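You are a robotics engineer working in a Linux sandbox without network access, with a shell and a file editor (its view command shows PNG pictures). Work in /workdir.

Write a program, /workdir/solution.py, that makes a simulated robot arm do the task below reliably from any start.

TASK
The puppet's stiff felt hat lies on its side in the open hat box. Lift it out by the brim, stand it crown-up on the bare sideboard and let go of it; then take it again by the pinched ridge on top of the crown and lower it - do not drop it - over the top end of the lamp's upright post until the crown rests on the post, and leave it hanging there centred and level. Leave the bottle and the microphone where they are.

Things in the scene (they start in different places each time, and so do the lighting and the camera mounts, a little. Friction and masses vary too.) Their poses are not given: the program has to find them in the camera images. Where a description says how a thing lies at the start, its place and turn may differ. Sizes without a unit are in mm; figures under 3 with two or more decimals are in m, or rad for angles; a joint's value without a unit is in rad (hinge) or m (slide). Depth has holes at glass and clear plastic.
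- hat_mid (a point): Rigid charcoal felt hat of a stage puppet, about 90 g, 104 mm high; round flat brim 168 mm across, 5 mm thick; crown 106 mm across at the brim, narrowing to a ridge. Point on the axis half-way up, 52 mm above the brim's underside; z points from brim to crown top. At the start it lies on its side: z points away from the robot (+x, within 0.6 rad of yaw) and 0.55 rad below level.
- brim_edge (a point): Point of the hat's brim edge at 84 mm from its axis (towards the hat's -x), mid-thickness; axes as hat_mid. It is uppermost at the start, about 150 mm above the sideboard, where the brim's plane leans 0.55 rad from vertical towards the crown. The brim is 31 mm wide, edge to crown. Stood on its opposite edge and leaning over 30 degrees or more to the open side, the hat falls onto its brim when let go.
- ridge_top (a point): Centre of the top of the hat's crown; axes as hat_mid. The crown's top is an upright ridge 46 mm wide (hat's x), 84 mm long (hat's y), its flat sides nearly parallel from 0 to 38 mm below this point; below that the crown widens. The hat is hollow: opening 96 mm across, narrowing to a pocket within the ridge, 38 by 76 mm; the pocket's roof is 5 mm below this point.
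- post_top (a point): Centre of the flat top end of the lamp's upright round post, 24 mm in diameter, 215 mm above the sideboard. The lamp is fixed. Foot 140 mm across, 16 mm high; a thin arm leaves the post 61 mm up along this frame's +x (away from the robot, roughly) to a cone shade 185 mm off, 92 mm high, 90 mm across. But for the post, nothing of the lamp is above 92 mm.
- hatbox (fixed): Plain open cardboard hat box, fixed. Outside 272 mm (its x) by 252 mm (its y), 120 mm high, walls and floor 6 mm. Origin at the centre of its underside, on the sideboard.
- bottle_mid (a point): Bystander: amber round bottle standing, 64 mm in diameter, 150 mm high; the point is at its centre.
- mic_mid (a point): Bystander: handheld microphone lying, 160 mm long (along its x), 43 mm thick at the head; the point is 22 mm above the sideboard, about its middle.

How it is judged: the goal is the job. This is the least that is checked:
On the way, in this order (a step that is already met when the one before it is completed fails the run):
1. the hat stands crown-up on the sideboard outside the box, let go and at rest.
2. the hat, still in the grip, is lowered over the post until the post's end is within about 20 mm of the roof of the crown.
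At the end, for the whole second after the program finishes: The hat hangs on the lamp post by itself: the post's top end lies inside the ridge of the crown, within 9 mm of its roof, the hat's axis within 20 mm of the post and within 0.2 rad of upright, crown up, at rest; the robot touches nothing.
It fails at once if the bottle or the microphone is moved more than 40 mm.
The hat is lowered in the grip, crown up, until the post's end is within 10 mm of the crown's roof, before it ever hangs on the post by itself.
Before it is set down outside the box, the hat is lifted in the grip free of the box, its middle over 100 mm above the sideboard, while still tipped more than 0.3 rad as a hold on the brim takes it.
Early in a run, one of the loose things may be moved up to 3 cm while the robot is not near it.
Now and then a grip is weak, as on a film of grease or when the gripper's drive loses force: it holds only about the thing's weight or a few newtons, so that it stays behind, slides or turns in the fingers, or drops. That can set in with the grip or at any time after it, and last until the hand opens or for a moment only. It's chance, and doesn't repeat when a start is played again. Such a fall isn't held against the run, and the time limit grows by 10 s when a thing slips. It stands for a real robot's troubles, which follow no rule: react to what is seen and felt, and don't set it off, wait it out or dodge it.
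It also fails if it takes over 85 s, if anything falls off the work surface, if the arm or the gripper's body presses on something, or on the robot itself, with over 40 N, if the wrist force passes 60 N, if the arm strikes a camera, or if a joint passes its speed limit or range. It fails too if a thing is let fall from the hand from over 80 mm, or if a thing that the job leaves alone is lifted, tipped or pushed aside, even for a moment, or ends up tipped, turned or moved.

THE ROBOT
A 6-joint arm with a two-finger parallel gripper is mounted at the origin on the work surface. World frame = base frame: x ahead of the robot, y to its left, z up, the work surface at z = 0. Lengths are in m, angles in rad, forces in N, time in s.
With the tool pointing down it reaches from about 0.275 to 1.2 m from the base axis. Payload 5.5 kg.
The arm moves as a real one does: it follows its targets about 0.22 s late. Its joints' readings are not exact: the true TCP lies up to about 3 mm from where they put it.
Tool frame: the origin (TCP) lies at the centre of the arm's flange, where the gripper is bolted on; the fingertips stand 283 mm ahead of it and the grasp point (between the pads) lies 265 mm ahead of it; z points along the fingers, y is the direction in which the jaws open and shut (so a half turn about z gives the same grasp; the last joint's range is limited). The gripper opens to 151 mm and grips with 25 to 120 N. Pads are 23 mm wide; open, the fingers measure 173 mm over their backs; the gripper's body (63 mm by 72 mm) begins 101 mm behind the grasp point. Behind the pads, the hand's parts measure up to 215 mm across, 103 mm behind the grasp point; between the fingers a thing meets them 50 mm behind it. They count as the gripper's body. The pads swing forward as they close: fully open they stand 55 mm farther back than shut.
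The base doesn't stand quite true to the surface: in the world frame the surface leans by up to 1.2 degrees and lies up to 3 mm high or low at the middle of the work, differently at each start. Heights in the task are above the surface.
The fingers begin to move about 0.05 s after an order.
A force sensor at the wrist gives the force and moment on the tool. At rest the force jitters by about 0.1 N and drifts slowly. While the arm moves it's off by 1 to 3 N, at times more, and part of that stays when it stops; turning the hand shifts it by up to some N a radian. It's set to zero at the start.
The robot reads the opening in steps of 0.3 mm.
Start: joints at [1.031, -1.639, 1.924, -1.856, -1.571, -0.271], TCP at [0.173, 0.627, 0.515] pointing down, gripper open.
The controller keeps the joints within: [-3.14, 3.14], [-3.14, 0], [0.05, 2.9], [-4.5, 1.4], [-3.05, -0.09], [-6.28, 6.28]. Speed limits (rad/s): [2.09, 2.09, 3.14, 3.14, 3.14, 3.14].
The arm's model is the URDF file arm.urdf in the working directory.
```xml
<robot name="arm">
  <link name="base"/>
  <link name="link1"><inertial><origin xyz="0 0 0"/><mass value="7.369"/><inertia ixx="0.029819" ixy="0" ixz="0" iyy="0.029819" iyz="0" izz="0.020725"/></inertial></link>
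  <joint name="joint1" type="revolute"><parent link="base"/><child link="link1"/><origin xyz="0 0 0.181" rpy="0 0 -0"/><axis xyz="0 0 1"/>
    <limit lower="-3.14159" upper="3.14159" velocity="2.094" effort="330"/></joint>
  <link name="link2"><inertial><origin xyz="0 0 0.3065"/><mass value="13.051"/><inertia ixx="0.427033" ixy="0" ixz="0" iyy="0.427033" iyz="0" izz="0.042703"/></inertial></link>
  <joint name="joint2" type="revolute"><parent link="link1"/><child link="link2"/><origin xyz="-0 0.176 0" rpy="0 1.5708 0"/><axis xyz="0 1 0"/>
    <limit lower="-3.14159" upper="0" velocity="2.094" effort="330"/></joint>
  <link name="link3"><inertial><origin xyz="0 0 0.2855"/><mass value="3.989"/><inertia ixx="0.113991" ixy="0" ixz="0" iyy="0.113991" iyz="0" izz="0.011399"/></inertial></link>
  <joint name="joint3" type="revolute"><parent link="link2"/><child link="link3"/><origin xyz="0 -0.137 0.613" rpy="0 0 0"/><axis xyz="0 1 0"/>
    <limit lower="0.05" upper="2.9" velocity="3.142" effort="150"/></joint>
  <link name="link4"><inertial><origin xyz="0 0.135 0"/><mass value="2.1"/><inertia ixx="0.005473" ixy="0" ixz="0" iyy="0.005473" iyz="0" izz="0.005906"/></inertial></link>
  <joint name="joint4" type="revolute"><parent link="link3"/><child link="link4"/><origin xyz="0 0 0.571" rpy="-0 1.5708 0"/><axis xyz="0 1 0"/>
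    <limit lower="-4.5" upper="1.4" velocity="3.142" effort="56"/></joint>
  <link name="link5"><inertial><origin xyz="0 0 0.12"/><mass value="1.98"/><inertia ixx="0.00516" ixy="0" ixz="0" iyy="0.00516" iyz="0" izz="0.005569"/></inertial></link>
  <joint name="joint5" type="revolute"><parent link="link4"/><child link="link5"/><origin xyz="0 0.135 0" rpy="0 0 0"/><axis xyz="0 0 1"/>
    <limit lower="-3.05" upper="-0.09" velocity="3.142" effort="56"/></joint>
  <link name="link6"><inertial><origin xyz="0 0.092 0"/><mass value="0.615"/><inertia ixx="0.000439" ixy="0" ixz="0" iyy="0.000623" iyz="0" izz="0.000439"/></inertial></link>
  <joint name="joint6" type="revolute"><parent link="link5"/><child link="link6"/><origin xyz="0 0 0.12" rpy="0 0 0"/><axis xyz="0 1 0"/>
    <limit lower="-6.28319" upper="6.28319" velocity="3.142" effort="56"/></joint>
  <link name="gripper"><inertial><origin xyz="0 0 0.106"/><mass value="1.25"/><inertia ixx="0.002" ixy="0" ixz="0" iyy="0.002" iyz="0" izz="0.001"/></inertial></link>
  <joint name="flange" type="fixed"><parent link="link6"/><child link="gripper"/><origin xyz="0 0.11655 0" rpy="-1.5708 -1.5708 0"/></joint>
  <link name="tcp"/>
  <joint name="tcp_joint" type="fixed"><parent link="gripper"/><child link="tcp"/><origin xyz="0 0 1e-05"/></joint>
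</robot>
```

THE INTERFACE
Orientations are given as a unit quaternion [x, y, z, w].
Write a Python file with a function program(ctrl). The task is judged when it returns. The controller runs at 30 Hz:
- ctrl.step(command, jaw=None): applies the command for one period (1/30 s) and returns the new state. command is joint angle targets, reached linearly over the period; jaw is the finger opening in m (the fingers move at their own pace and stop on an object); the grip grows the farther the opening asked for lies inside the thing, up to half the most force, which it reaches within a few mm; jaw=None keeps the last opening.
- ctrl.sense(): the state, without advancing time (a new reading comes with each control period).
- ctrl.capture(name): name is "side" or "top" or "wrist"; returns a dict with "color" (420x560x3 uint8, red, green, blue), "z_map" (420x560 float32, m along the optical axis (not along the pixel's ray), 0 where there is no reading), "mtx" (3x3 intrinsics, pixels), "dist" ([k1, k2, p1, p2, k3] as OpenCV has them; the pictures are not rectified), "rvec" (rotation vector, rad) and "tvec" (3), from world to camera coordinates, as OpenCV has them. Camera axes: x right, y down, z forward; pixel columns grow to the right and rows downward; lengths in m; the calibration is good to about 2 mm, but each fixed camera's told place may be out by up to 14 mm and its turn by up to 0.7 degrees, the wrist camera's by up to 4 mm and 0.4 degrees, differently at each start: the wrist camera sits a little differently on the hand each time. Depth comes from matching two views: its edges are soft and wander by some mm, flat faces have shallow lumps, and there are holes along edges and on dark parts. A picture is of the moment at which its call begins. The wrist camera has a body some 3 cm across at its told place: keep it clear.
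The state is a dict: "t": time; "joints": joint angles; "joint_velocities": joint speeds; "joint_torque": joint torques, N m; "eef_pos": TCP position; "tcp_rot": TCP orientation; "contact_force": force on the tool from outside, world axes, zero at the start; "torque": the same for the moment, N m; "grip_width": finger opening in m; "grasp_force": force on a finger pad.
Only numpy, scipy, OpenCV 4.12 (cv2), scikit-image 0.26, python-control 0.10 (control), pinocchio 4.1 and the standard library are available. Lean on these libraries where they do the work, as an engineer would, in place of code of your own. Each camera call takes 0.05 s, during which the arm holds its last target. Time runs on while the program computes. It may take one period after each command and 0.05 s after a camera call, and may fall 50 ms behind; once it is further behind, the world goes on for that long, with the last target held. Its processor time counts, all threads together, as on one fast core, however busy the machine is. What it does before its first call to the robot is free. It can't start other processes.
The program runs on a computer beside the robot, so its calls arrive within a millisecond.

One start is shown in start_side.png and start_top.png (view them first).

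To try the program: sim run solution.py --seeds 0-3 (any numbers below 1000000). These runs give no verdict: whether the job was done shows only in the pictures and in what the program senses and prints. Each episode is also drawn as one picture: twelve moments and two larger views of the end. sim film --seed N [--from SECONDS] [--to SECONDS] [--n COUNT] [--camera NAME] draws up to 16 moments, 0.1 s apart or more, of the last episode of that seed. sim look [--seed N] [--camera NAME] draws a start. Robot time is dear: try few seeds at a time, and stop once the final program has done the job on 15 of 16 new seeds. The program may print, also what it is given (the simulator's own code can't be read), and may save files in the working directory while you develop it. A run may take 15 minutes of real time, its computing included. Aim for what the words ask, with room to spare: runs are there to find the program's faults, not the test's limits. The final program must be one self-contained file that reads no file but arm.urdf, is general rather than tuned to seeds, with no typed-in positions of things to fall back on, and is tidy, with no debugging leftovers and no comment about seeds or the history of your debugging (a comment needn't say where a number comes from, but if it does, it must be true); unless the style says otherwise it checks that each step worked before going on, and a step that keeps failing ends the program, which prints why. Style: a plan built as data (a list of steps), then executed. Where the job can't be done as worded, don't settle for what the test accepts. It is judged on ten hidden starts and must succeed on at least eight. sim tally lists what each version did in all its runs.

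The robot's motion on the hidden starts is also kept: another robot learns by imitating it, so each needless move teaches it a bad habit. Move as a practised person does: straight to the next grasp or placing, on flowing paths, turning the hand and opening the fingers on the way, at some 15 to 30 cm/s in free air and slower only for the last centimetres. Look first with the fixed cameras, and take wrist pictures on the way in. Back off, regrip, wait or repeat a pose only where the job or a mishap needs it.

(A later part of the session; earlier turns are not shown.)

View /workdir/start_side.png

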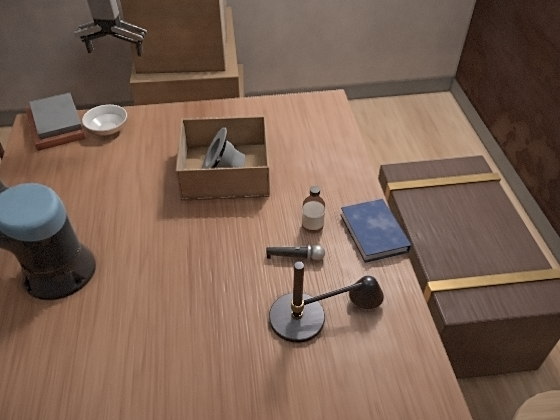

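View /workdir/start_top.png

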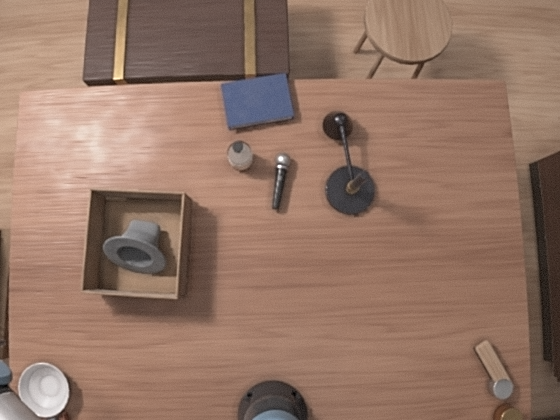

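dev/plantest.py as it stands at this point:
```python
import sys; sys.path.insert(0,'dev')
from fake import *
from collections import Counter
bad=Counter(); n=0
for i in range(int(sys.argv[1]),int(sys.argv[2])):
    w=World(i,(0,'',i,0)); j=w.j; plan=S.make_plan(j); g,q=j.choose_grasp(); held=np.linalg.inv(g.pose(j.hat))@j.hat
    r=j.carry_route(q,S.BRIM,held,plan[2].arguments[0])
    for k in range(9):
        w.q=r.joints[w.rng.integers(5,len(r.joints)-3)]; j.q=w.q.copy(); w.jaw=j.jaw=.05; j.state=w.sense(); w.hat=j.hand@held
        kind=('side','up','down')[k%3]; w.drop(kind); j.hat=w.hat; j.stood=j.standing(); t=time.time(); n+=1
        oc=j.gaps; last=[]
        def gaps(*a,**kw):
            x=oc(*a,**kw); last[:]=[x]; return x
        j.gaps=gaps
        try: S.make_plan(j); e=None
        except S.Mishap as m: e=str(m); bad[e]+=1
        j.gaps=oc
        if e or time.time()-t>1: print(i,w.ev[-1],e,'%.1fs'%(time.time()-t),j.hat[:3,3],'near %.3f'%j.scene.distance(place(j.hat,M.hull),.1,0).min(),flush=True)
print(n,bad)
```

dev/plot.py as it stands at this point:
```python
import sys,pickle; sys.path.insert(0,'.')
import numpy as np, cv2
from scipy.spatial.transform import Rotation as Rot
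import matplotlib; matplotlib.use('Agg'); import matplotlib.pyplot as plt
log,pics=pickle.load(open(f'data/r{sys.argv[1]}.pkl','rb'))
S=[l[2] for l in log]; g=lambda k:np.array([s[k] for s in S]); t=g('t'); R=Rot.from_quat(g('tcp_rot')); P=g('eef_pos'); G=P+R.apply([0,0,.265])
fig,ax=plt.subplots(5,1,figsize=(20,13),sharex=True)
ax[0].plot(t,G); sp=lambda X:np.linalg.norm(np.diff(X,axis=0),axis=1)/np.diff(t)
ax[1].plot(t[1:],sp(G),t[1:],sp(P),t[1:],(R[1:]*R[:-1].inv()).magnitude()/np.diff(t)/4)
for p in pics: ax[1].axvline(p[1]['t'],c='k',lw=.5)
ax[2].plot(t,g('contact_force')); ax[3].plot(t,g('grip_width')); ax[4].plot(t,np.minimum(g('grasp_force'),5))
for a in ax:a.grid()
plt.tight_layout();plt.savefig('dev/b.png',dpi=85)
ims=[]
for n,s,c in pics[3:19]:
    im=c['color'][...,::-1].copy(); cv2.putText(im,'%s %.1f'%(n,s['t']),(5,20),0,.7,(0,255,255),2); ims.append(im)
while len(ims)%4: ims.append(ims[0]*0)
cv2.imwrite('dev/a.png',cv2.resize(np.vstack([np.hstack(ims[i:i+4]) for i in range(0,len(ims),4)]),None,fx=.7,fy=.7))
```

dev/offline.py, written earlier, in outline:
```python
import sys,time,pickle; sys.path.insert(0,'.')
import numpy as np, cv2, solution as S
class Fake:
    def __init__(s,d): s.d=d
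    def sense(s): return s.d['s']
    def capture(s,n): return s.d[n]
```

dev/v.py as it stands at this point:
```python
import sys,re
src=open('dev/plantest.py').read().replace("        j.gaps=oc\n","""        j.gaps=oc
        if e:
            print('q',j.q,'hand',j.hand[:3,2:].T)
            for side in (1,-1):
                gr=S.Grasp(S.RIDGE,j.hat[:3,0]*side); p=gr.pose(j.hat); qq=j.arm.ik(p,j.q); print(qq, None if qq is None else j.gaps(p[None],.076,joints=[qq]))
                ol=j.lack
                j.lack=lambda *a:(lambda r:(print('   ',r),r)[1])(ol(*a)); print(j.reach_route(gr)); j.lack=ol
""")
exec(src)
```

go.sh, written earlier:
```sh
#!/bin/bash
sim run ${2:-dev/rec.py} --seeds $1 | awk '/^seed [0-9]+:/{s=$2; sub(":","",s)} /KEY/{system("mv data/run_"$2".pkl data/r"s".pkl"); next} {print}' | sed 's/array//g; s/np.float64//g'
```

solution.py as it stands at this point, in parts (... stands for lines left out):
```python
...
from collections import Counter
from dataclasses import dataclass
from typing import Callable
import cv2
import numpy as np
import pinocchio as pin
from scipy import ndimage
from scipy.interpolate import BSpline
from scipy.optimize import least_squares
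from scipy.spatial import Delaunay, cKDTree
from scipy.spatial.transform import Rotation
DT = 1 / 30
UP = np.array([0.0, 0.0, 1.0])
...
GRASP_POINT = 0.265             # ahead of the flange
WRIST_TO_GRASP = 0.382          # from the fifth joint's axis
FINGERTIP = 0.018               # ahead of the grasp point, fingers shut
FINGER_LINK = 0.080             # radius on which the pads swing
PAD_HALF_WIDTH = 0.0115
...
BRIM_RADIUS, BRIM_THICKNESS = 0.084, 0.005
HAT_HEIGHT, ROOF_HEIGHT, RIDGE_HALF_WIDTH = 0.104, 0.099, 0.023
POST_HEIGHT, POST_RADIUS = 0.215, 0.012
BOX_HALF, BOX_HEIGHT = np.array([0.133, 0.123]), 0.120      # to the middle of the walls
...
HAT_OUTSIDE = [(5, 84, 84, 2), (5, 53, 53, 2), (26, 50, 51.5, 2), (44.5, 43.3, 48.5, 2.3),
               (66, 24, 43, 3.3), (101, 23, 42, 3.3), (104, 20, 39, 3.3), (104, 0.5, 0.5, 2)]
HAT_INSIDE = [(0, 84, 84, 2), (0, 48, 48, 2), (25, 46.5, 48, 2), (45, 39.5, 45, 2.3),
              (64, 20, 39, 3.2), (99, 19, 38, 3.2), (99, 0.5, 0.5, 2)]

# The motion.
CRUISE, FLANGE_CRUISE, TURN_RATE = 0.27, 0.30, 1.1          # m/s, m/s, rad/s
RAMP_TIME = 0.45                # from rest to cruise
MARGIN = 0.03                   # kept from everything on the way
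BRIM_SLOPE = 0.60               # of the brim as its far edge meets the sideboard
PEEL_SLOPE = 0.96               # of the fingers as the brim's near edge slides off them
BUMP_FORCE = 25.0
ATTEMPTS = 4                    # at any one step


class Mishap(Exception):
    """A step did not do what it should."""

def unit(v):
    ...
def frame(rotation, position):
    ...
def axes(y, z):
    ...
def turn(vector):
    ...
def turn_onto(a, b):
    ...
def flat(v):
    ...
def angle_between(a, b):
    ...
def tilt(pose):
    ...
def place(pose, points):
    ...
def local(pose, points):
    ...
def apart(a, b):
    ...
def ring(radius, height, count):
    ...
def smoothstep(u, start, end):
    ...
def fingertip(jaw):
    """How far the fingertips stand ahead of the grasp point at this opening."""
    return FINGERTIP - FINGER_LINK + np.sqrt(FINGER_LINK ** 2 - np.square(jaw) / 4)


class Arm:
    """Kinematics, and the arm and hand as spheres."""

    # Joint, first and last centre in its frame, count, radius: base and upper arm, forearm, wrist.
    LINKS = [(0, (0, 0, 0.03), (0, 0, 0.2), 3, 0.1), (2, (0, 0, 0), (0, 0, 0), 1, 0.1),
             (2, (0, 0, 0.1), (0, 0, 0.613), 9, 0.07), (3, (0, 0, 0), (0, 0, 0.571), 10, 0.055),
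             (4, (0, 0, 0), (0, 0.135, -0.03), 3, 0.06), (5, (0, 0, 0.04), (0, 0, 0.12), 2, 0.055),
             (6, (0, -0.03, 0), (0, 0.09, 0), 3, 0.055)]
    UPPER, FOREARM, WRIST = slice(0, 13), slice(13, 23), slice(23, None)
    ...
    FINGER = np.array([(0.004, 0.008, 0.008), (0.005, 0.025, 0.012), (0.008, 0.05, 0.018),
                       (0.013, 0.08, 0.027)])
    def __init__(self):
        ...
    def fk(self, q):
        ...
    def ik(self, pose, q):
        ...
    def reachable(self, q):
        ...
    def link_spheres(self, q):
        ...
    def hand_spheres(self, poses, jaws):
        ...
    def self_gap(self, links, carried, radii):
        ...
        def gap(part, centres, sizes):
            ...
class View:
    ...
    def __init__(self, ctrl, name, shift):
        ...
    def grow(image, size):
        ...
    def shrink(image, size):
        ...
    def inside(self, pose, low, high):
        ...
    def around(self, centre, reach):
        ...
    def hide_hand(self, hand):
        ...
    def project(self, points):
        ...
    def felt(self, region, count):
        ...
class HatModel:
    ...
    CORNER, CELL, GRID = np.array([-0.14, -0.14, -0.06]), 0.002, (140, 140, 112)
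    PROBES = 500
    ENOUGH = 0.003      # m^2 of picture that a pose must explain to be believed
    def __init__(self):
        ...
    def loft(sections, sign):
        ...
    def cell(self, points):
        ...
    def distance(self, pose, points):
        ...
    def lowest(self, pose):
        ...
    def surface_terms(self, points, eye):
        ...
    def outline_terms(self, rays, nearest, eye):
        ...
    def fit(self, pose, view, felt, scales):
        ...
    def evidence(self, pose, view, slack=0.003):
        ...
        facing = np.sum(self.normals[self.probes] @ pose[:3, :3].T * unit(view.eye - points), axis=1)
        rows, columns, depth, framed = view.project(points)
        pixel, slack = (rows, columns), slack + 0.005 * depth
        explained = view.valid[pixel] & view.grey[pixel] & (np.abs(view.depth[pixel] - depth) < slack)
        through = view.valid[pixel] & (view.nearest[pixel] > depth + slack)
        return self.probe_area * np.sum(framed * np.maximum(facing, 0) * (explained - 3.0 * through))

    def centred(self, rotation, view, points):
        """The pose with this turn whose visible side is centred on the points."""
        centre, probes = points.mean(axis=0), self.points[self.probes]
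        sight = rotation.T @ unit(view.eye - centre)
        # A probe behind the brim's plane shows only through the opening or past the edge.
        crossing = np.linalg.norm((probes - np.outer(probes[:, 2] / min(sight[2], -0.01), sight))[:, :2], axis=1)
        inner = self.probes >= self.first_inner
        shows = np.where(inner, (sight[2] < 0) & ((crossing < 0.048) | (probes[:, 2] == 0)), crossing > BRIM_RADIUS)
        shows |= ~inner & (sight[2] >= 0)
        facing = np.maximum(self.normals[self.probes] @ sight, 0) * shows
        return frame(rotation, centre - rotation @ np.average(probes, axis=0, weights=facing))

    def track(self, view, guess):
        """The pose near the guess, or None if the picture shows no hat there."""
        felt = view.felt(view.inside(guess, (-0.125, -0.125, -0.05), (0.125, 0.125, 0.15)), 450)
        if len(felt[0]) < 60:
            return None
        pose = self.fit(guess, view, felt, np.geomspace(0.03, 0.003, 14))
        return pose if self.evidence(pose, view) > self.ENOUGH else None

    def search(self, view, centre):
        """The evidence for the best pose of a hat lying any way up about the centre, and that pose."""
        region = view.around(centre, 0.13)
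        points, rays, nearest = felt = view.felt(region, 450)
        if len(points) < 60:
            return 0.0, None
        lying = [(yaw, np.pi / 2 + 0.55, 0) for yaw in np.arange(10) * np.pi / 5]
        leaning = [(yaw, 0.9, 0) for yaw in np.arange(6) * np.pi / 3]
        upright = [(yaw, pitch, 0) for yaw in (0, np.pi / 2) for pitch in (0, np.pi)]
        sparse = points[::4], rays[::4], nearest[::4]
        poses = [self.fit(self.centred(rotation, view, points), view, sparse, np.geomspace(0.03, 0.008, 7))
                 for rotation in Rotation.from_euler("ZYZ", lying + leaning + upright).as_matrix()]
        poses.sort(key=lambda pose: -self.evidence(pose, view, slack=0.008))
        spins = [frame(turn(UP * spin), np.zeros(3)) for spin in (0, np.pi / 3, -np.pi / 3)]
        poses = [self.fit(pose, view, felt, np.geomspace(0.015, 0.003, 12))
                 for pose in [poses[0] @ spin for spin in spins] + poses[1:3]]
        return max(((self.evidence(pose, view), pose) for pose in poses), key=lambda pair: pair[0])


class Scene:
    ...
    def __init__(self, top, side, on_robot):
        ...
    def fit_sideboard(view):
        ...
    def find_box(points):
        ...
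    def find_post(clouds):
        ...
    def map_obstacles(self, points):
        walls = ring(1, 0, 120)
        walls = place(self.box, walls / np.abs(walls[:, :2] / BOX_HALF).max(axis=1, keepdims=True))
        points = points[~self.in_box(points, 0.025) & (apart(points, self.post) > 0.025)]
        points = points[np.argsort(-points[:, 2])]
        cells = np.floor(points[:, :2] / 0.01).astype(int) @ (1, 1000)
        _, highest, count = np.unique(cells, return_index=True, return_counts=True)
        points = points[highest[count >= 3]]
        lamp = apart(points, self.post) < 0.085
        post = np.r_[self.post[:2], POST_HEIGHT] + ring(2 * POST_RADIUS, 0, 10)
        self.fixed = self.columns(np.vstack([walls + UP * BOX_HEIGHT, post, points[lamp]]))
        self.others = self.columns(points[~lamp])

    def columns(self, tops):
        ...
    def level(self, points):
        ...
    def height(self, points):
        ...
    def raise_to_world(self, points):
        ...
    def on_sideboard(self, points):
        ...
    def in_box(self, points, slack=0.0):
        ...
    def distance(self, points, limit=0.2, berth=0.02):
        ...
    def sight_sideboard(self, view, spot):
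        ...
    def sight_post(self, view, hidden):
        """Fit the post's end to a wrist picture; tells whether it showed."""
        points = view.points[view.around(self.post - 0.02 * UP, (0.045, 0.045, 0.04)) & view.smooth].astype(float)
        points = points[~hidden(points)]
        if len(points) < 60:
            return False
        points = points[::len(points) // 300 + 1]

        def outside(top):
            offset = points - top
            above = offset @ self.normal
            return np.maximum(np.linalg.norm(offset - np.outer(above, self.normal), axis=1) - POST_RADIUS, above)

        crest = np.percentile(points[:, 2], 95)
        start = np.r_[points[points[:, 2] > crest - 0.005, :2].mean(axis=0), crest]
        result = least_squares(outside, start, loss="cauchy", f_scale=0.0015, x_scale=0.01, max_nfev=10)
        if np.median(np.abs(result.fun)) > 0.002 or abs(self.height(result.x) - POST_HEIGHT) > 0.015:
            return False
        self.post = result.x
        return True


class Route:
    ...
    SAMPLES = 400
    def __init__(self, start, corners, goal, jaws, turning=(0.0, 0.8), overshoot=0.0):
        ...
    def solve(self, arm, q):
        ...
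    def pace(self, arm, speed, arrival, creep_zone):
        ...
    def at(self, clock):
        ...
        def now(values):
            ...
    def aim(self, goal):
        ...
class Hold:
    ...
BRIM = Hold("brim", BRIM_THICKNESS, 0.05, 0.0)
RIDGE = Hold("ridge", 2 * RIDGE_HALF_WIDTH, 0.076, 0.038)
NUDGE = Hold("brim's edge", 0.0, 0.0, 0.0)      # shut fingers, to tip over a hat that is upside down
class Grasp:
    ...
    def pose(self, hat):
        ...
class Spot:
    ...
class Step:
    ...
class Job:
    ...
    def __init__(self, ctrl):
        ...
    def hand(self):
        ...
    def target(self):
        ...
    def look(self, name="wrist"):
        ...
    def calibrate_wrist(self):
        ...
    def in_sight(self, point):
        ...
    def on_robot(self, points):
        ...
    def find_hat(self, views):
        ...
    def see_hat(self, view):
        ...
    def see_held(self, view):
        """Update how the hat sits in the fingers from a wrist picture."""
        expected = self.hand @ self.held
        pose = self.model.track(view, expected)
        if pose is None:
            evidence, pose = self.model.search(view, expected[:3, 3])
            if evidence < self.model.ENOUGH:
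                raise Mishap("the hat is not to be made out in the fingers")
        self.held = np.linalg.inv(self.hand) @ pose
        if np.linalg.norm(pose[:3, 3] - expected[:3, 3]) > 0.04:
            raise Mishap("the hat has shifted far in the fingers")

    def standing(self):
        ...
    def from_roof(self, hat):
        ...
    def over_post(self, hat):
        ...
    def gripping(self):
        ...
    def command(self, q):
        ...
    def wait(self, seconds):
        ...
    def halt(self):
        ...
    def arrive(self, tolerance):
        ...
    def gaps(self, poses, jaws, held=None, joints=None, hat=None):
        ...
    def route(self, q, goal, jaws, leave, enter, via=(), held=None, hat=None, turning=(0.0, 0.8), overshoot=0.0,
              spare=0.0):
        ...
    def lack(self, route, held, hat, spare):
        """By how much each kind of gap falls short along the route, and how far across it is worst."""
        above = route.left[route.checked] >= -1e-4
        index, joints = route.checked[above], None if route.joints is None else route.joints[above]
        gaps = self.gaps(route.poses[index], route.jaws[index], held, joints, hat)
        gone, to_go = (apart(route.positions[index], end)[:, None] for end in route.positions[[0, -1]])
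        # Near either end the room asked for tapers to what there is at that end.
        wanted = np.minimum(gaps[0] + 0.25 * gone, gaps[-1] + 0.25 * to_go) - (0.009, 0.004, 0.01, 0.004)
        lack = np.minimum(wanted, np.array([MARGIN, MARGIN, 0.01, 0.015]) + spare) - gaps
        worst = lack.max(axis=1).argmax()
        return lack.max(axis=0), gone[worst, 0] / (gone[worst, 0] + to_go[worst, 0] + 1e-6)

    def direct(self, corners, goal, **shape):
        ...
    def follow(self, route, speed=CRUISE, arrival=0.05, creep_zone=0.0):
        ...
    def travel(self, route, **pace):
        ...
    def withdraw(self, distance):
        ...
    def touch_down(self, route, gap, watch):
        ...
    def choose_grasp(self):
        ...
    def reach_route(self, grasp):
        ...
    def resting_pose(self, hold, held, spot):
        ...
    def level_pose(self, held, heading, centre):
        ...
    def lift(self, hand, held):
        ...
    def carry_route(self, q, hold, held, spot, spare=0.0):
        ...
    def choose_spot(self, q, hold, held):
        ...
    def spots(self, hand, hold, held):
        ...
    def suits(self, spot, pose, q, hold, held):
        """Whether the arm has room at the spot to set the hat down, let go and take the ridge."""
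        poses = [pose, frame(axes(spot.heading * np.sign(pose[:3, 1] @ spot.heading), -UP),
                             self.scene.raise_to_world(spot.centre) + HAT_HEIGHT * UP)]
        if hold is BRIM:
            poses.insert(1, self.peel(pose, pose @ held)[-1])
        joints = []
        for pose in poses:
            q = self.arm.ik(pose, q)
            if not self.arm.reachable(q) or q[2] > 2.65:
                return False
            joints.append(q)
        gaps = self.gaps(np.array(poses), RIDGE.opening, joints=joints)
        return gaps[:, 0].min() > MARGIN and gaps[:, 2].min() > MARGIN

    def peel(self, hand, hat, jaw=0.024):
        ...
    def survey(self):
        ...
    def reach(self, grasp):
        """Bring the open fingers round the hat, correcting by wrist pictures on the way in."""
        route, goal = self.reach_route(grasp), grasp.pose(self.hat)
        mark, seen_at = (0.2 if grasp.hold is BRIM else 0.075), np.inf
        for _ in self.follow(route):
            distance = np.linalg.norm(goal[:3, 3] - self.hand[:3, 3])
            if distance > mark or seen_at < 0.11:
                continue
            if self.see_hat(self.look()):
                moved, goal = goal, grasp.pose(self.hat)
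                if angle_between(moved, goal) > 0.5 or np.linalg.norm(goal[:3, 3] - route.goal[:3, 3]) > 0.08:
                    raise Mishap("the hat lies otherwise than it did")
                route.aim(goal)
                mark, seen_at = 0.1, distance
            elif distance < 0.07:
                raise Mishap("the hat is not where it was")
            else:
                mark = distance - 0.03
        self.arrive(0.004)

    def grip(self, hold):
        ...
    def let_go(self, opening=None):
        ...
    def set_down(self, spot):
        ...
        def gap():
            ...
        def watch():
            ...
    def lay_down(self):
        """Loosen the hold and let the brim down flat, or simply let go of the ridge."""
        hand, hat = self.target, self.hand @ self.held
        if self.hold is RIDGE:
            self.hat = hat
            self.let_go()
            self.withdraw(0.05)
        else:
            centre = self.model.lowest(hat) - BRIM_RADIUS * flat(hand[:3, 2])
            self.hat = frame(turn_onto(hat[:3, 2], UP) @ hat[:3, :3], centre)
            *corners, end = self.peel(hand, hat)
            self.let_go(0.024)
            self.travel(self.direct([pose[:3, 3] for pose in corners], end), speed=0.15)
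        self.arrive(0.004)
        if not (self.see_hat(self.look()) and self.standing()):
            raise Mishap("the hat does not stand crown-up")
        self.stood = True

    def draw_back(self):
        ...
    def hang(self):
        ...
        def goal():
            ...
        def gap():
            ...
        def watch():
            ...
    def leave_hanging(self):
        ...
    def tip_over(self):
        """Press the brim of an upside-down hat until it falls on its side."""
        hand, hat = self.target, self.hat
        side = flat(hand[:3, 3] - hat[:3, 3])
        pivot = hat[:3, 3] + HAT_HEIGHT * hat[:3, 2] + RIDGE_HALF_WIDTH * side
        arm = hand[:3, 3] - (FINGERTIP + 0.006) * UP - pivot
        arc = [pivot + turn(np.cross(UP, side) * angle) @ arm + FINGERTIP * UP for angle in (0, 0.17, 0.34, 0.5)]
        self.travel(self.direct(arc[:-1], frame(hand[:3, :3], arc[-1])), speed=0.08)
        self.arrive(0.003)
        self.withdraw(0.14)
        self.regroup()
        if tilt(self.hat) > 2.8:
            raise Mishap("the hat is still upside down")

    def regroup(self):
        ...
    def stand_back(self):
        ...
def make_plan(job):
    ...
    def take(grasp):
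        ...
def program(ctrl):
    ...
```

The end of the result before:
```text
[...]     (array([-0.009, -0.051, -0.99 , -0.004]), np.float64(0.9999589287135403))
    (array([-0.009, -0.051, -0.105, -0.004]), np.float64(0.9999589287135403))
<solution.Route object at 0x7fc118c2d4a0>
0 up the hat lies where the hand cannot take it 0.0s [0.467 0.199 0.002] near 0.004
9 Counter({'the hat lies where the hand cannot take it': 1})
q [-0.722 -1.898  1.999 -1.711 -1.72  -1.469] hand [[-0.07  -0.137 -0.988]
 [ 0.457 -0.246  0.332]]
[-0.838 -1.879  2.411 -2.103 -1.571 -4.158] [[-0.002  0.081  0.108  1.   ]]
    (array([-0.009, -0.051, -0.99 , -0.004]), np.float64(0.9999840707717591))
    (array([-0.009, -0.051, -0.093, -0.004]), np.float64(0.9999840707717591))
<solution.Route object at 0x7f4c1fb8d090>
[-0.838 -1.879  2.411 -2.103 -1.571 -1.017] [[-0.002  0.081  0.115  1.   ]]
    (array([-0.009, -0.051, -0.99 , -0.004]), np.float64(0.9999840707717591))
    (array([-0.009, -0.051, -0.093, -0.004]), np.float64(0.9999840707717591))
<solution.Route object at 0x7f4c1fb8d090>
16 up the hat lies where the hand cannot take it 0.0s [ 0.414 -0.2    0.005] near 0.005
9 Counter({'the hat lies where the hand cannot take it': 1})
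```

```bash
cd /workdir; export OMP_NUM_THREADS=1; python3 - <<'E'
s=open('solution.py').read()
def rep(a,b):
    global s
    assert s.count(a)==1,(s.count(a),a); s=s.replace(a,b)
rep("        lamp = apart(points, self.post) < 0.085\n","        fixed = (apart(points, self.post) < 0.085) | self.in_box(points, 0.05)\n")
rep("post, points[lamp]]","post, points[fixed]]"); rep("points[~lamp]","points[~fixed]")
open('solution.py','w').write(s)
E
python3 dev/plantest.py 0 1; python3 dev/plantest.py 16 17; dev/go.sh 3,7,9,21 2>&1 | head -130
```

```text
0 up the hat lies where the hand cannot take it 0.0s [0.467 0.199 0.002] near 0.004
9 Counter({'the hat lies where the hand cannot take it': 1})
16 up the hat lies where the hand cannot take it 0.0s [ 0.414 -0.2    0.005] near 0.005
9 Counter({'the hat lies where the hand cannot take it': 1})
seed 3: ran (21.51 s, 0.07 s of it while the program computed)
  peaks (forces smoothed over 0.04 s; joint_speed as a share of its limit): {'wrist_N': 18.08, 'joint_speed': 0.42}
  printed:
      0.0 s  look the scene over
           find_hat (([ 439.2, -406.6,   80. ]), ([ 0.812, -0.268, -0.518]))
      0.1 s  reach for the brim
           see_hat ('4.14', True, ([ 438.4, -397.9,   77.6]), ([ 0.818, -0.263, -0.512]), 'h', (77.1))
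           see_hat ('4.59', True, ([ 439.6, -398.7,   77.3]), ([ 0.816, -0.264, -0.515]), 'h', (76.7))
      5.7 s  grip the brim
           grip ((1.8), 43.8750393547366, ([ 0.653, -0.111,  1.522]))
      6.1 s  carry the hat to the bare sideboard
           see_held ('9.94', None, ([-0. , -3.1, 79.4]), ([0.005, 1.   , 0.019]))
           touch_down ('10.79', 'gap', (-3.8), ([-0.39 ,  0.299,  0.267]))
     10.8 s  stand the hat and let go
           see_hat ('12.12', True, ([431.7, -75.4,  -2.9]), ([-0.021, -0.02 ,  1.   ]), 'h', (-0.4))
     12.1 s  reach for the ridge
           see_hat ('13.44', True, ([432.5, -77.3,  -0.9]), ([-0.019, -0.009,  1.   ]), 'h', (1.6))
     14.4 s  grip the ridge
           grip ((44.2), 60.10178886560425, ([-5.336,  2.735, 18.089]))
     14.7 s  lower the hat over the post
           see_held ('16.66', None, ([ 0.6, -1. , 89.9]), ([-0.002, -0.001, -1.   ]))
           sight_post ('16.66', True, ([449.3, 368.4, 218.2]), 'shift', ([ 0.2, 12. ,  5.3]), 'h', (222.0))
           see_held ('17.71', None, ([ 0.4, -0.5, 89.9]), ([ 0.001, -0.001, -1.   ]))
           touch_down ('19.09', 'gap', (-0.7), ([-1.414, -1.115,  5.796]))
     19.1 s  leave the hat hanging
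           see_hat ('20.16', True, ([450.7, 369.4, 118.7]), ([-0.017, -0.013,  1.   ]), 'h', (122.5))
    The hat hangs on the post, 0.4 mm off centre, tilted 0.021 rad, its roof -0.5 mm above the post's end.
seed 7: ran (19.94 s, 0.14 s of it while the program computed)
  peaks (forces smoothed over 0.04 s; joint_speed as a share of its limit): {'wrist_N': 18.31, 'joint_speed': 0.5}
  printed:
      0.0 s  look the scene over
           find_hat (([ 469.3, -162.2,   74.9]), ([ 0.854,  0.123, -0.505]))
      0.1 s  reach for the brim
           see_hat ('3.31', True, ([ 470.8, -160.3,   79.8]), ([ 0.848,  0.112, -0.519]), 'h', (84.7))
           see_hat ('3.79', True, ([ 469.3, -161.4,   79.9]), ([ 0.849,  0.127, -0.513]), 'h', (84.8))
      4.8 s  grip the brim
           grip ((1.8), 45.075616724879524, ([-0.329,  0.517,  0.111]))
      5.2 s  carry the hat to the bare sideboard
           see_held ('9.18', None, ([ 0.1, -2.2, 79.1]), ([0.011, 1.   , 0.011]))
           touch_down ('9.99', 'gap', (-1.0), ([-0.975,  0.634,  1.43 ]))
     10.0 s  stand the hat and let go
           see_hat ('11.32', True, ([313.9, 259.8,   5.1]), ([-0.005, -0.015,  1.   ]), 'h', (1.0))
     11.3 s  reach for the ridge
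           see_hat ('12.61', True, ([315. , 259.2,   5.6]), ([-0.005, -0.009,  1.   ]), 'h', (1.5))
     13.6 s  grip the ridge
           grip ((44.2), 60.20983905410503, ([-5.834, -2.54 , 18.09 ]))
     13.9 s  lower the hat over the post
           see_held ('15.16', None, ([ 0.5,  0.3, 90. ]), ([-0.005, -0.003, -1.   ]))
           sight_post ('15.16', True, ([544.7, 346.1, 224.2]), 'shift', ([7.8, 5.7, 5.4]), 'h', (215.9))
           see_held ('16.27', None, ([ 0.4,  0.4, 90.1]), ([-0.006, -0.001, -1.   ]))
           touch_down ('17.52', 'gap', (0.3), ([-1.934, -0.919,  6.115]))
     17.5 s  leave the hat hanging
           see_hat ('18.59', True, ([545.6, 346.8, 125.2]), ([-0.011, -0.011,  1.   ]), 'h', (116.9))
    The hat hangs on the post, 0.4 mm off centre, tilted 0.015 rad, its roof 0.0 mm above the post's end.
seed 9: ran (20.25 s, 0.08 s of it while the program computed)
  peaks (forces smoothed over 0.04 s; joint_speed as a share of its limit): {'wrist_N': 17.42, 'joint_speed': 0.45}
  printed:
      0.0 s  look the scene over
           find_hat (([ 630.3, -176.1,   80.4]), ([ 0.84 ,  0.174, -0.514]))
      0.1 s  reach for the brim
           see_hat ('3.55', True, ([ 615.9, -180.1,   82.8]), ([ 0.826,  0.149, -0.543]), 'h', (83.3))
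           see_hat ('4.07', True, ([ 616.7, -181.8,   82. ]), ([ 0.828,  0.169, -0.534]), 'h', (82.4))
      5.1 s  grip the brim
           grip ((1.8), 44.81060991229356, ([0.568, 0.513, 0.8  ]))
      5.5 s  carry the hat to the bare sideboard
           see_held ('8.58', None, ([-10. ,  -2.7,  80.5]), ([-0.008,  1.   ,  0.021]))
           touch_down ('9.63', 'gap', (-3.4), ([-1.053,  0.098,  1.029]))
      9.6 s  stand the hat and let go
           see_hat ('10.97', True, ([430.3,  55.9,   3.3]), ([0.02 , 0.008, 1.   ]), 'h', (0.3))
     11.0 s  reach for the ridge
           see_hat ('12.28', True, ([431.1,  58.3,   4.1]), ([0.014, 0.004, 1.   ]), 'h', (1.1))
     13.3 s  grip the ridge
           grip ((44.2), 60.00861648395258, ([-6.136,  2.704, 16.066]))
     13.6 s  lower the hat over the post
           see_held ('15.43', None, ([-0.1,  1.3, 90. ]), ([ 0.001, -0.001, -1.   ]))
           sight_post ('15.43', True, ([589.3, 403.4, 215. ]), 'shift', ([-12.7,  -3.4,   2.1]), 'h', (215.5))
           see_held ('16.52', None, ([ 0.1,  0.6, 90.3]), ([ 0.   , -0.003, -1.   ]))
           touch_down ('17.83', 'gap', (-0.3), ([-2.137,  0.252,  5.446]))
     17.8 s  leave the hat hanging
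           see_hat ('18.90', True, ([587.9, 403.7, 115.8]), ([0.017, 0.002, 1.   ]), 'h', (116.3))
    The hat hangs on the post, 0.6 mm off centre, tilted 0.017 rad, its roof -0.2 mm above the post's end.
seed 21: ran (10.55 s, 0.23 s of it while the program computed)
  peaks (forces smoothed over 0.04 s; joint_speed as a share of its limit): {'wrist_N': 6.71, 'joint_speed': 0.45}
  printed:
      0.0 s  look the scene over
           find_hat (([559.8, 262.7,  79.4]), ([ 0.774,  0.35 , -0.528]))
      0.1 s  reach for the brim
           see_hat ('2.30', True, ([549.2, 251. ,  81.3]), ([ 0.778,  0.338, -0.529]), 'h', (82.8))
           see_hat ('2.82', True, ([550.3, 250.4,  81.2]), ([ 0.771,  0.347, -0.534]), 'h', (82.7))
      3.9 s  grip the brim
           grip ((1.8), 44.98329465487359, ([-1.947, -0.274,  6.691]))
      4.3 s  carry the hat to the bare sideboard
      8.1 s  failed to carry the hat to the bare sideboard: the hat is not to be made out in the fingers
      8.1 s  find the hat again
      8.3 s  failed to find the hat again: the hat is not to be made out in the fingers
      8.3 s  find the hat again
      8.6 s  failed to find the hat again: the hat is not to be made out in the fingers
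      8.6 s  find the hat again
      8.9 s  failed to find the hat again: the hat is not to be made out in the fingers
      8.9 s  find the hat again
      9.2 s  failed to find the hat again: the hat is not to be made out in the fingers
    Giving up: 4 attempts to find the hat again have failed.
seed 3 drawn, picture: /workdir/pics/film_28_3.png
seed 7 drawn, picture: /workdir/pics/film_28_7.png
seed 9 drawn, picture: /workdir/pics/film_28_9.png
seed 21 drawn, picture: /workdir/pics/film_28_21.png
4 run
```

```bash
cd /workdir; python3 dev/plot.py 21
```

View /workdir/dev/a.png

View /workdir/pics/film_28_21.png

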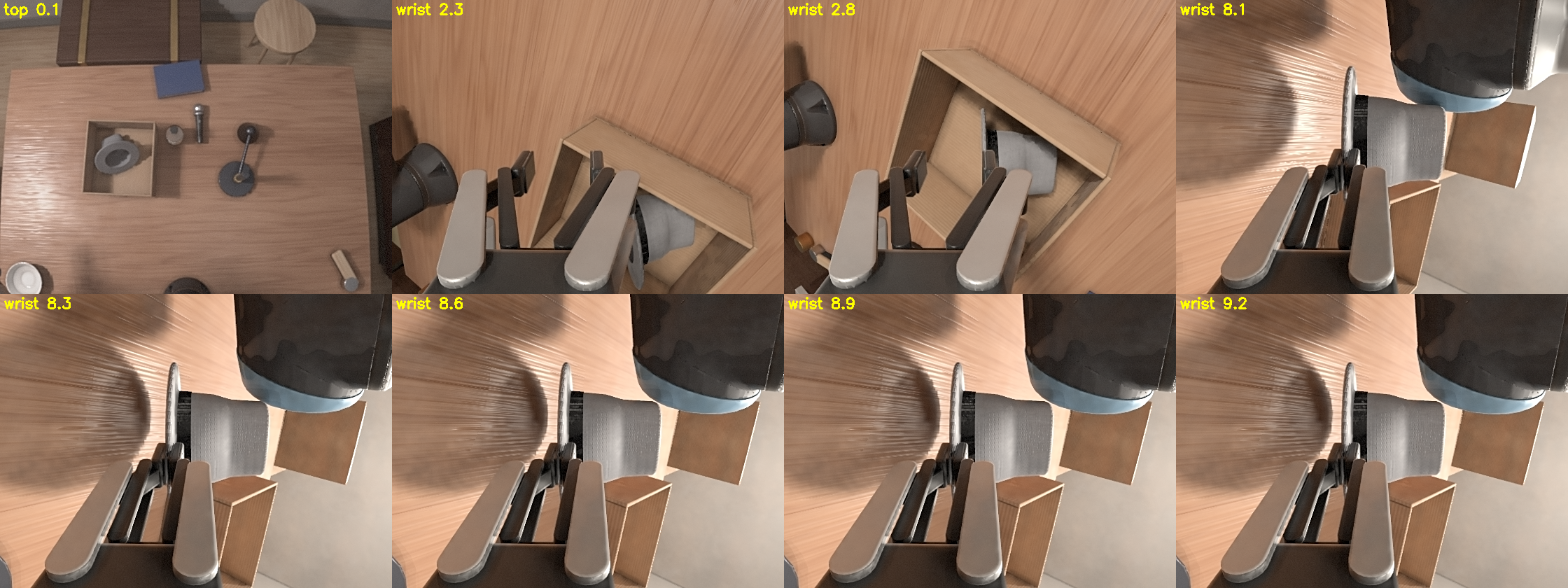

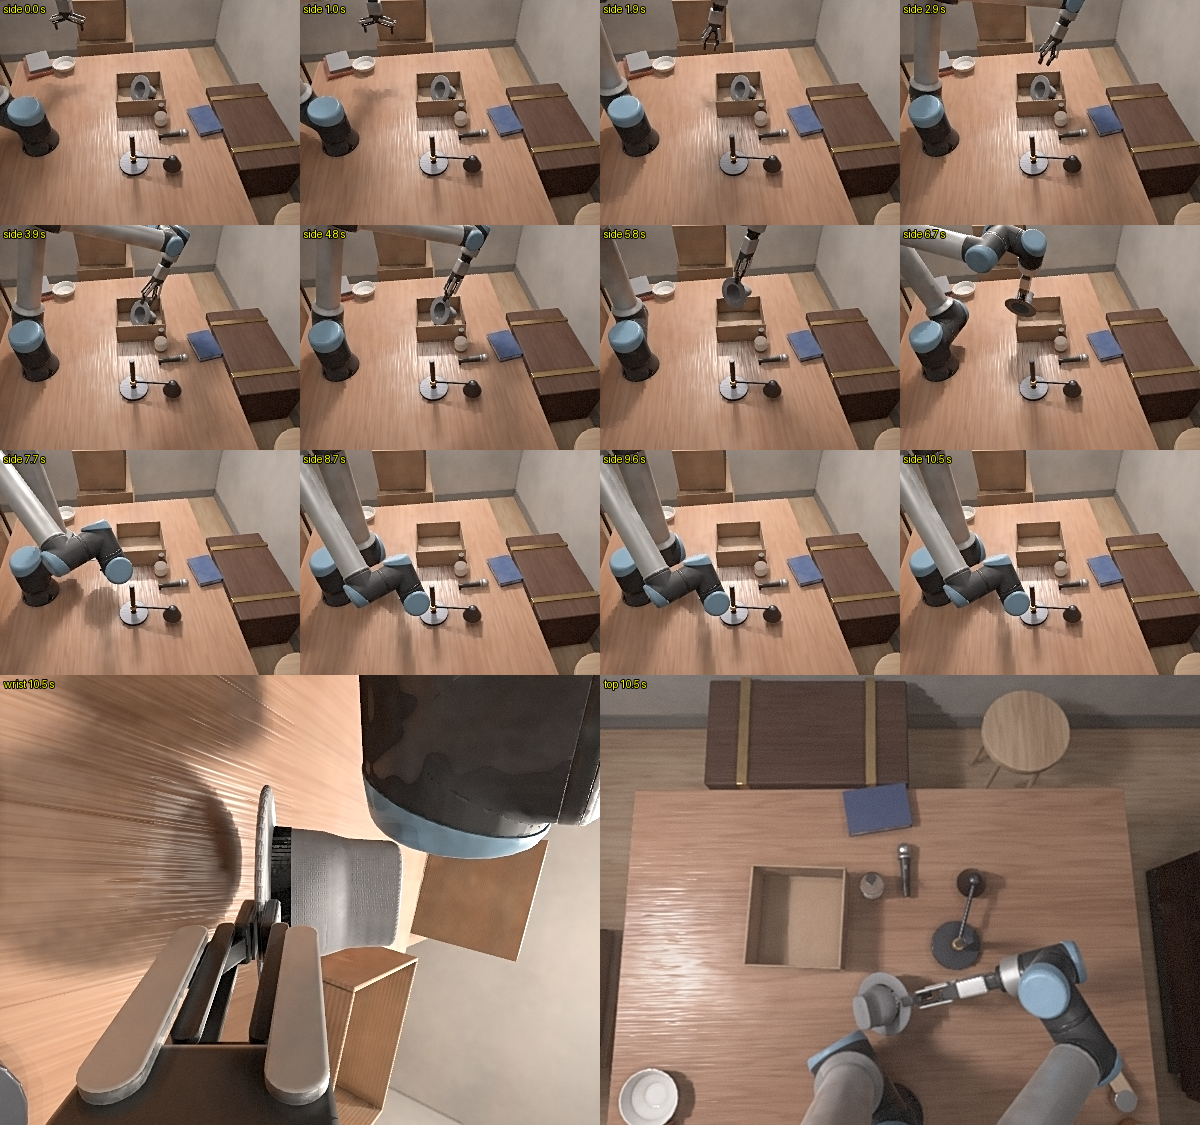

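```bash
cd /workdir; export OMP_NUM_THREADS=1; cat > dev/v.py <<'E'
import sys; sys.path.insert(0,'dev')
from offline import *
import matplotlib; matplotlib.use('Agg'); import matplotlib.pyplot as plt
fig,ax=plt.subplots(3,4,figsize=(22,13))
for col,(sd,k) in enumerate(((21,6),(21,7),(9,6),(3,6))):
    log,pics=pickle.load(open(f'data/r{sd}.pkl','rb')); j=job(sd); j.survey()
    n,s,c=pics[k]; j.ctrl=Fake({'s':s,n:c}); v=j.look(n); held=S.frame(np.array([[0,1,0],[0,0,1],[1,0,0.]]),[0,-.002,.079]); G=j.hand@held
    felt=v.felt(v.inside(G,(-0.125, -0.125, -0.05), (0.125, 0.125, 0.15)),450); T=M.fit(G,v,felt,np.geomspace(.03,.003,14))
    print(sd,M.evidence(G,v),M.evidence(T,v),(np.linalg.inv(j.hand)@T)[:3,2:].T)
    r,g,b=cv2.split(cv2.blur(c['color'],(3,3)).astype(np.float32))
    ax[0,col].imshow(c['color']); ax[1,col].imshow((r-b)/(r+b+10),vmin=-.1,vmax=.3,cmap='turbo'); ax[2,col].imshow(np.where(v.valid,v.depth,np.nan),vmin=.15,vmax=.5,cmap='turbo')
    a,b,_,_=v.project(felt[0].astype(float)); ax[0,col].plot(b,a,'g.',ms=2); a,b,_,_=v.project(v.eye+felt[1]*.3); ax[0,col].plot(b,a,'y.',ms=2); a,b,_,_=v.project(S.place(T,M.hull)); ax[0,col].plot(b,a,'r.',ms=3)
plt.tight_layout();plt.savefig('dev/a.png',dpi=85)
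E
python3 dev/v.py
```

View /workdir/dev/a.png

```text
21 0.004275935458530552 -0.015275453778204029 [[ 0.398  0.911 -0.103]
 [-0.     0.035  0.095]]
21 -0.0003230838246078731 -0.0029893690515565797 [[ 0.312  0.949  0.038]
 [-0.009  0.012  0.083]]
9 -0.008840420783704154 0.00581605826169552 [[-0.008  1.     0.021]
 [-0.01  -0.003  0.081]]
3 0.006052263736115864 0.006584405361259726 [[ 0.005  1.     0.019]
 [-0.    -0.003  0.079]]
```

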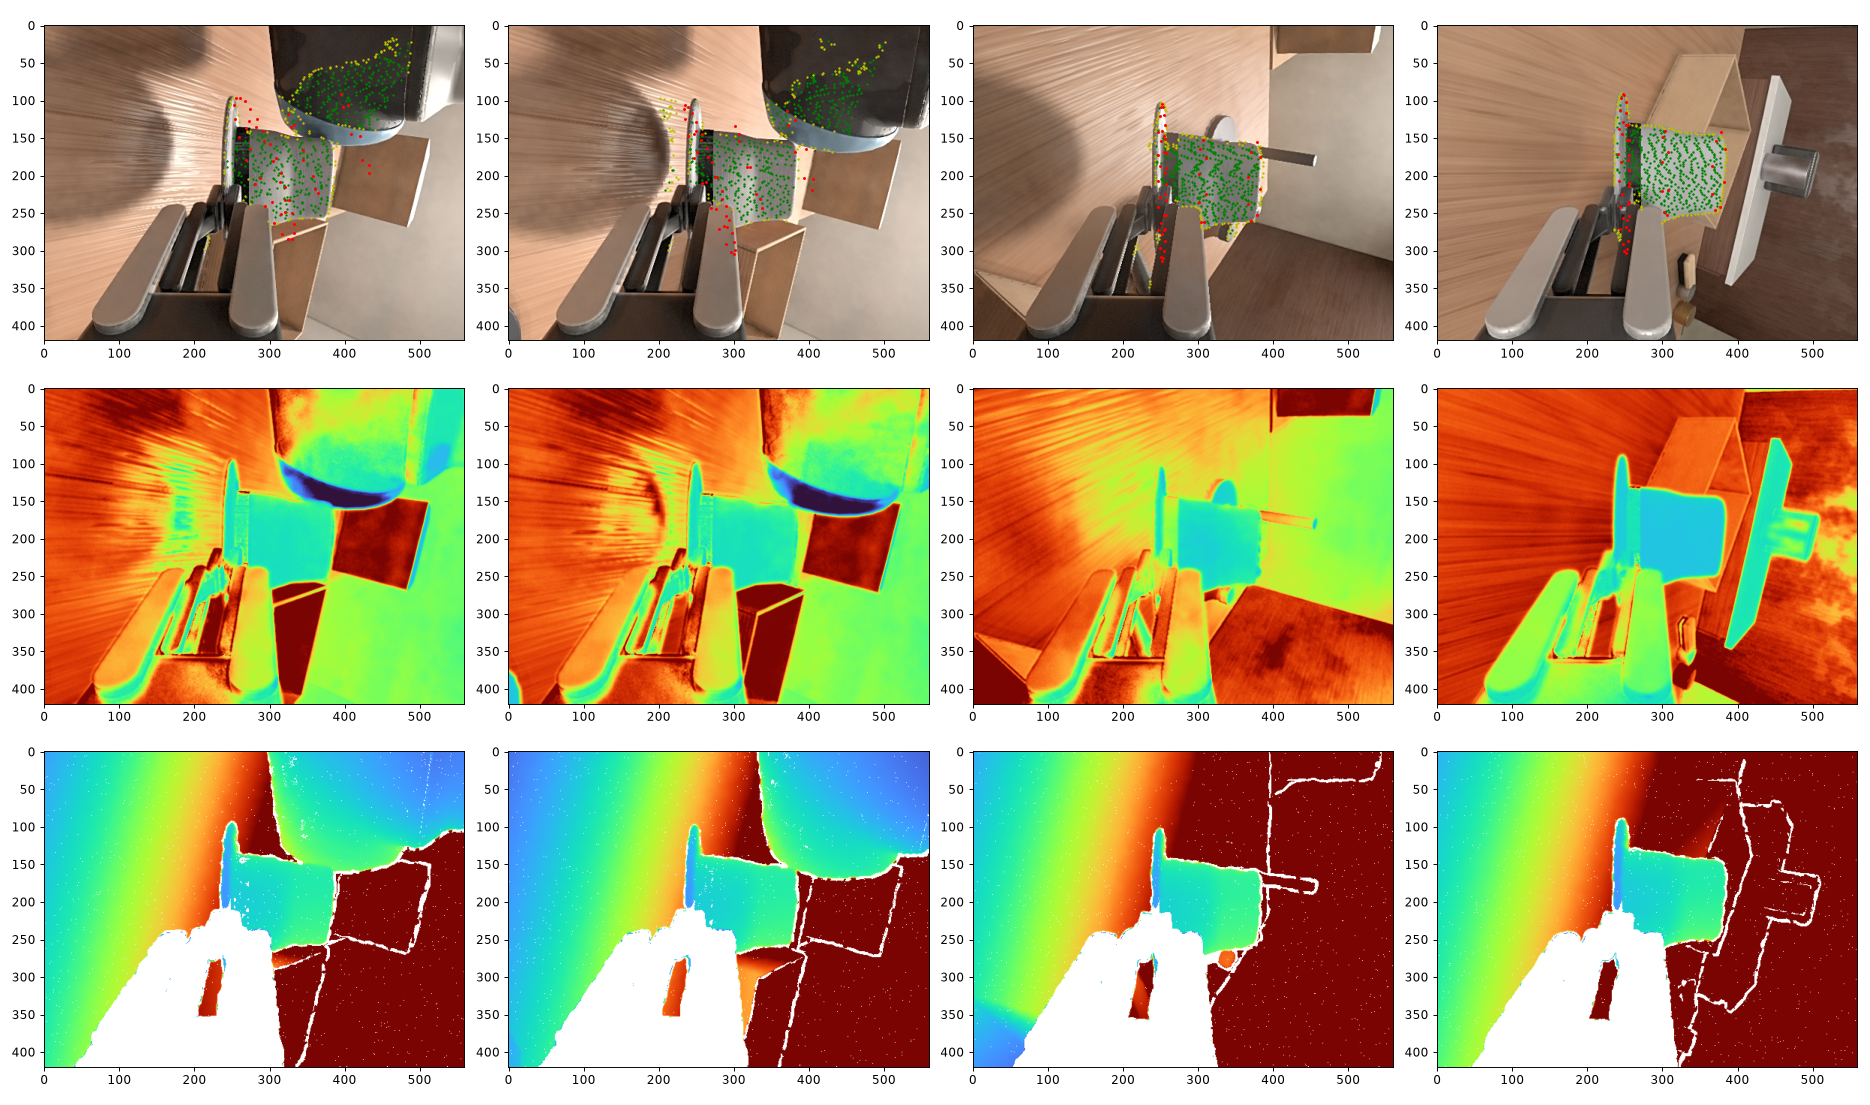

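```bash
cd /workdir; export OMP_NUM_THREADS=1; python3 - <<'E'
s=open('solution.py').read()
def rep(a,b):
    global s
    assert s.count(a)==1,(s.count(a),a); s=s.replace(a,b)
def between(a,b,new):
    global s
    i=s.index(a); k=s.index(b,i); s=s[:i]+new+s[k:]
rep('''        pose = self.fit(guess, view, felt, np.geomspace(0.03, 0.003, 14))
        return pose if self.evidence(pose, view) > self.ENOUGH else None
''','''        # A wide start catches a poor guess; a narrow one is not drawn off by other grey things.
        evidence, pose = self.best(view, [self.fit(guess, view, felt, np.geomspace(scale, 0.003, steps))
                                          for scale, steps in ((0.007, 8), (0.03, 14))])
        return pose if evidence > self.ENOUGH else None
''')
rep('''        return max(((self.evidence(pose, view), pose) for pose in poses), key=lambda pair: pair[0])
''','''        return self.best(view, poses)
''')
rep('''    def centred(''','''    def best(self, view, poses):
        return max(((self.evidence(pose, view), pose) for pose in poses), key=lambda pair: pair[0])

    def centred(''')
rep("(2, (0, 0, 0), (0, 0, 0), 1, 0.1)","(2, (0, -0.05, 0), (0, 0.03, 0), 2, 0.105)")
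rep("slice(0, 13), slice(13, 23), slice(23, None)","slice(0, 14), slice(14, 24), slice(24, None)")
rep("np.array([MARGIN, MARGIN, 0.01, 0.015])","np.array([MARGIN, MARGIN, 0.02, 0.015])")
rep('''        gaps = self.gaps(np.array(poses), RIDGE.opening, joints=joints)
''','''        gaps = np.vstack([self.gaps(poses[0][None], hold.width, held, joints[:1]),
                          self.gaps(np.array(poses[1:]), RIDGE.opening, joints=joints[1:])])
''')
rep('''        """Update how the hat sits in the fingers from a wrist picture."""''','''        """Update how the hat sits in the fingers; if the picture does not tell, the pads' word stands."""''')
rep('''                raise Mishap("the hat is not to be made out in the fingers")
''','''                return
''')
rep("POST_HEIGHT) > 0.015","POST_HEIGHT) > 0.02")
rep("self.arrive(0.004)\n\n    def grip","self.arrive(0.003)\n\n    def grip")
between("        mark, seen_at =","        self.arrive(0.003)\n\n    def grip",'''        mark = 0.19 if grasp.hold is BRIM else LAST_LOOK
        for _ in self.follow(route):
            distance = np.linalg.norm(goal[:3, 3] - self.hand[:3, 3])
            if distance > mark:
                continue
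            if self.see_hat(self.look()):
                before, goal = goal, grasp.pose(self.hat)
                if angle_between(before, goal) > 0.5 or np.linalg.norm(goal[:3, 3] - route.goal[:3, 3]) > 0.08:
                    raise Mishap("the hat lies otherwise than it did")
                route.aim(goal)
                mark = LAST_LOOK if distance > LAST_LOOK + 0.02 else -1
            elif distance < LAST_LOOK - 0.015:
                raise Mishap("the hat is not where it was")
            else:
                mark = distance - 0.015 if distance < LAST_LOOK else max(distance - 0.04, LAST_LOOK)
''')
rep("BUMP_FORCE = 25.0","LAST_LOOK = 0.075               # how far from a grasp the last wrist picture is taken\nBUMP_FORCE = 25.0")
open('solution.py','w').write(s)
E
cat > dev/v2.py <<'E'
import sys,re
src=open('dev/plantest.py').read().replace("        j.gaps=oc\n","""        j.gaps=oc
        if e:
            gr=S.Grasp(S.RIDGE,j.hat[:3,0]); p=gr.pose(j.hat); sp=j.arm.hand_spheres(p[None],.076)[0]; d=j.scene.distance(sp)-j.arm.hand_radii; k=d.argmin(); print(d,sp[k])
            for tr in (j.scene.fixed,j.scene.others): dd,ii=tr.query(sp[k]); print(dd,tr.data[ii],S.local(j.scene.box,tr.data[ii]))
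""")
exec(src)
E
python3 dev/v2.py 0 1; python3 dev/v2.py 16 17; python3 dev/offline.py | cut -c1-20,125-250
```

```text
[ 0.078  0.075  0.073  0.077 -0.001 -0.008 -0.006  0.015  0.056  0.098  0.142  0.152  0.162] [0.456 0.241 0.107]
0.004032596704433014 [0.452 0.241 0.109] [-0.123 -0.123  0.109]
0.26836198392090793 [0.636 0.05  0.049] [-0.016 -0.365  0.049]
0 up the hat lies where the hand cannot take it 0.0s [0.467 0.199 0.002] near 0.004
9 Counter({'the hat lies where the hand cannot take it': 1})
[ 0.09   0.087  0.085  0.088  0.008  0.002 -0.002  0.014  0.062  0.102  0.145  0.152  0.158] [ 0.423 -0.245  0.136]
0.015544165457332122 [ 0.424 -0.256  0.125] [-0.019  0.123  0.125]
0.24656062128605782 [ 0.608 -0.116  0.037] [0.169 0.256 0.037]
16 up the hat lies where the hand cannot take it 0.0s [ 0.414 -0.2    0.005] near 0.005
9 Counter({'the hat lies where the hand cannot take it': 1})
0 0.20 0.06 0.03 hat 0 spot [0.46 0.08] 75 L 0.70 T 4.5 zmax 0.34 [-1.033 -1.677  2.47  -1.569 -0.938 -4.186]
1 0.13 0.10 0.03 hat 0 spot [0.4  0.02] 75 L 0.63 T 3.8 zmax 0.34 [-1.226 -1.69   2.459 -1.463 -1.081 -4.339]
2 0.13 0.08 0.04 hat 0 spot [ 0.43 -0.01] 60 L 0.69 T 4.4 zmax 0.35 [-1.358 -1.766  2.54  -1.519 -0.983 -4.239]
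3 0.13 0.07 0.03 hat spot [ 0.43 -0.07] -75 L 0.73 T 4.6 zmax 0.35 [ 0.29  -1.584  2.617 -2.563 -2.541  0.05 ]
4 0.14 0.05 0.03 hat spot [ 0.4  -0.04] -75 L 0.64 T 3.8 zmax 0.33 [ 0.386 -1.64   2.607 -2.359 -2.53   0.217]
5 0.12 0.06 0.03 hat spot [0.46 0.08] -60 L 0.71 T 4.5 zmax 0.33 [ 0.59  -1.528  2.533 -2.479 -2.538  0.117]
6 0.12 0.05 0.03 hat spot [0.46 0.02] -60 L 0.62 T 3.8 zmax 0.34 [ 0.468 -1.551  2.632 -2.733 -2.539 -0.098]
7 0.11 0.06 0.03 hat 0 spot [0.31 0.26] -30 L 0.79 T 4.9 zmax 0.33 [ 1.178 -1.626  2.595 -2.351 -2.529  0.229]
8 0.12 0.07 0.03 hat 0 spot [ 0.43 -0.04] 60 L 0.68 T 4.3 zmax 0.34 [-1.373 -1.723  2.493 -1.509 -0.995 -4.252]
9 0.11 0.06 0.04 hat spot [0.43 0.05] 75 L 0.64 T 3.9 zmax 0.34 [-1.13  -1.688  2.466 -1.508 -1.009 -4.267]
10 0.12 0.09 0.03 haw 0 spot [ 0.4  -0.04] 75 L 0.69 T 4.4 zmax 0.34 [-1.264 -1.598  2.374 -1.458 -1.11  -4.366]
11 0.12 0.08 0.03 haw 0 spot [ 0.4  -0.04] 75 L 0.69 T 4.5 zmax 0.33 [-1.262 -1.596  2.373 -1.46  -1.109 -4.365]
12 0.12 0.05 0.03 ha0 spot [ 0.43 -0.01] 60 L 0.62 T 3.8 zmax 0.35 [-1.356 -1.774  2.533 -1.506 -0.982 -4.237]
13 0.12 0.06 0.03 ha0 spot [0.31 0.2 ] -45 L 0.77 T 4.9 zmax 0.35 [ 1.069 -1.642  2.532 -2.073 -2.486  0.476]
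14 0.12 0.06 0.03 haw 0 spot [0.46 0.05] 60 L 0.62 T 3.7 zmax 0.35 [-1.229 -1.832  2.587 -1.567 -0.891 -4.126]
15 0.12 0.08 0.03 haw 0 spot [ 0.37 -0.01] -75 L 0.66 T 3.9 zmax 0.34 [ 0.486 -1.665  2.587 -2.179 -2.506  0.383]
16 0.12 0.05 0.03 haw 0 spot [ 0.46 -0.01] -75 L 0.74 T 4.7 zmax 0.35 [ 0.397 -1.527  2.492 -2.343 -2.528  0.236]
17 0.11 0.05 0.03 ha0 spot [0.4  0.05] -60 L 0.64 T 4.0 zmax 0.34 [ 0.612 -1.636  2.634 -2.44  -2.536  0.155]
18 0.11 0.20 0.03 haw 0 spot [ 0.4  -0.01] 75 L 0.61 T 3.8 zmax 0.33 [-1.245 -1.631  2.422 -1.479 -1.096 -4.353]
19 0.13 0.06 0.03 haw 0 spot [0.49 0.11] 60 L 0.65 T 3.9 zmax 0.33 [-1.075 -1.865  2.631 -1.684 -0.791 -3.969]
20 0.12 0.06 0.03 ha0 spot [0.43 0.14] 75 L 0.73 T 4.0 zmax 0.34 [-1.017 -1.801  2.566 -1.55  -0.926 -4.172]
21 0.11 0.07 0.03 ha0 spot [0.34 0.02] -75 L 0.66 T 4.0 zmax 0.34 [ 0.585 -1.676  2.55  -2.01  -2.469  0.536]
```

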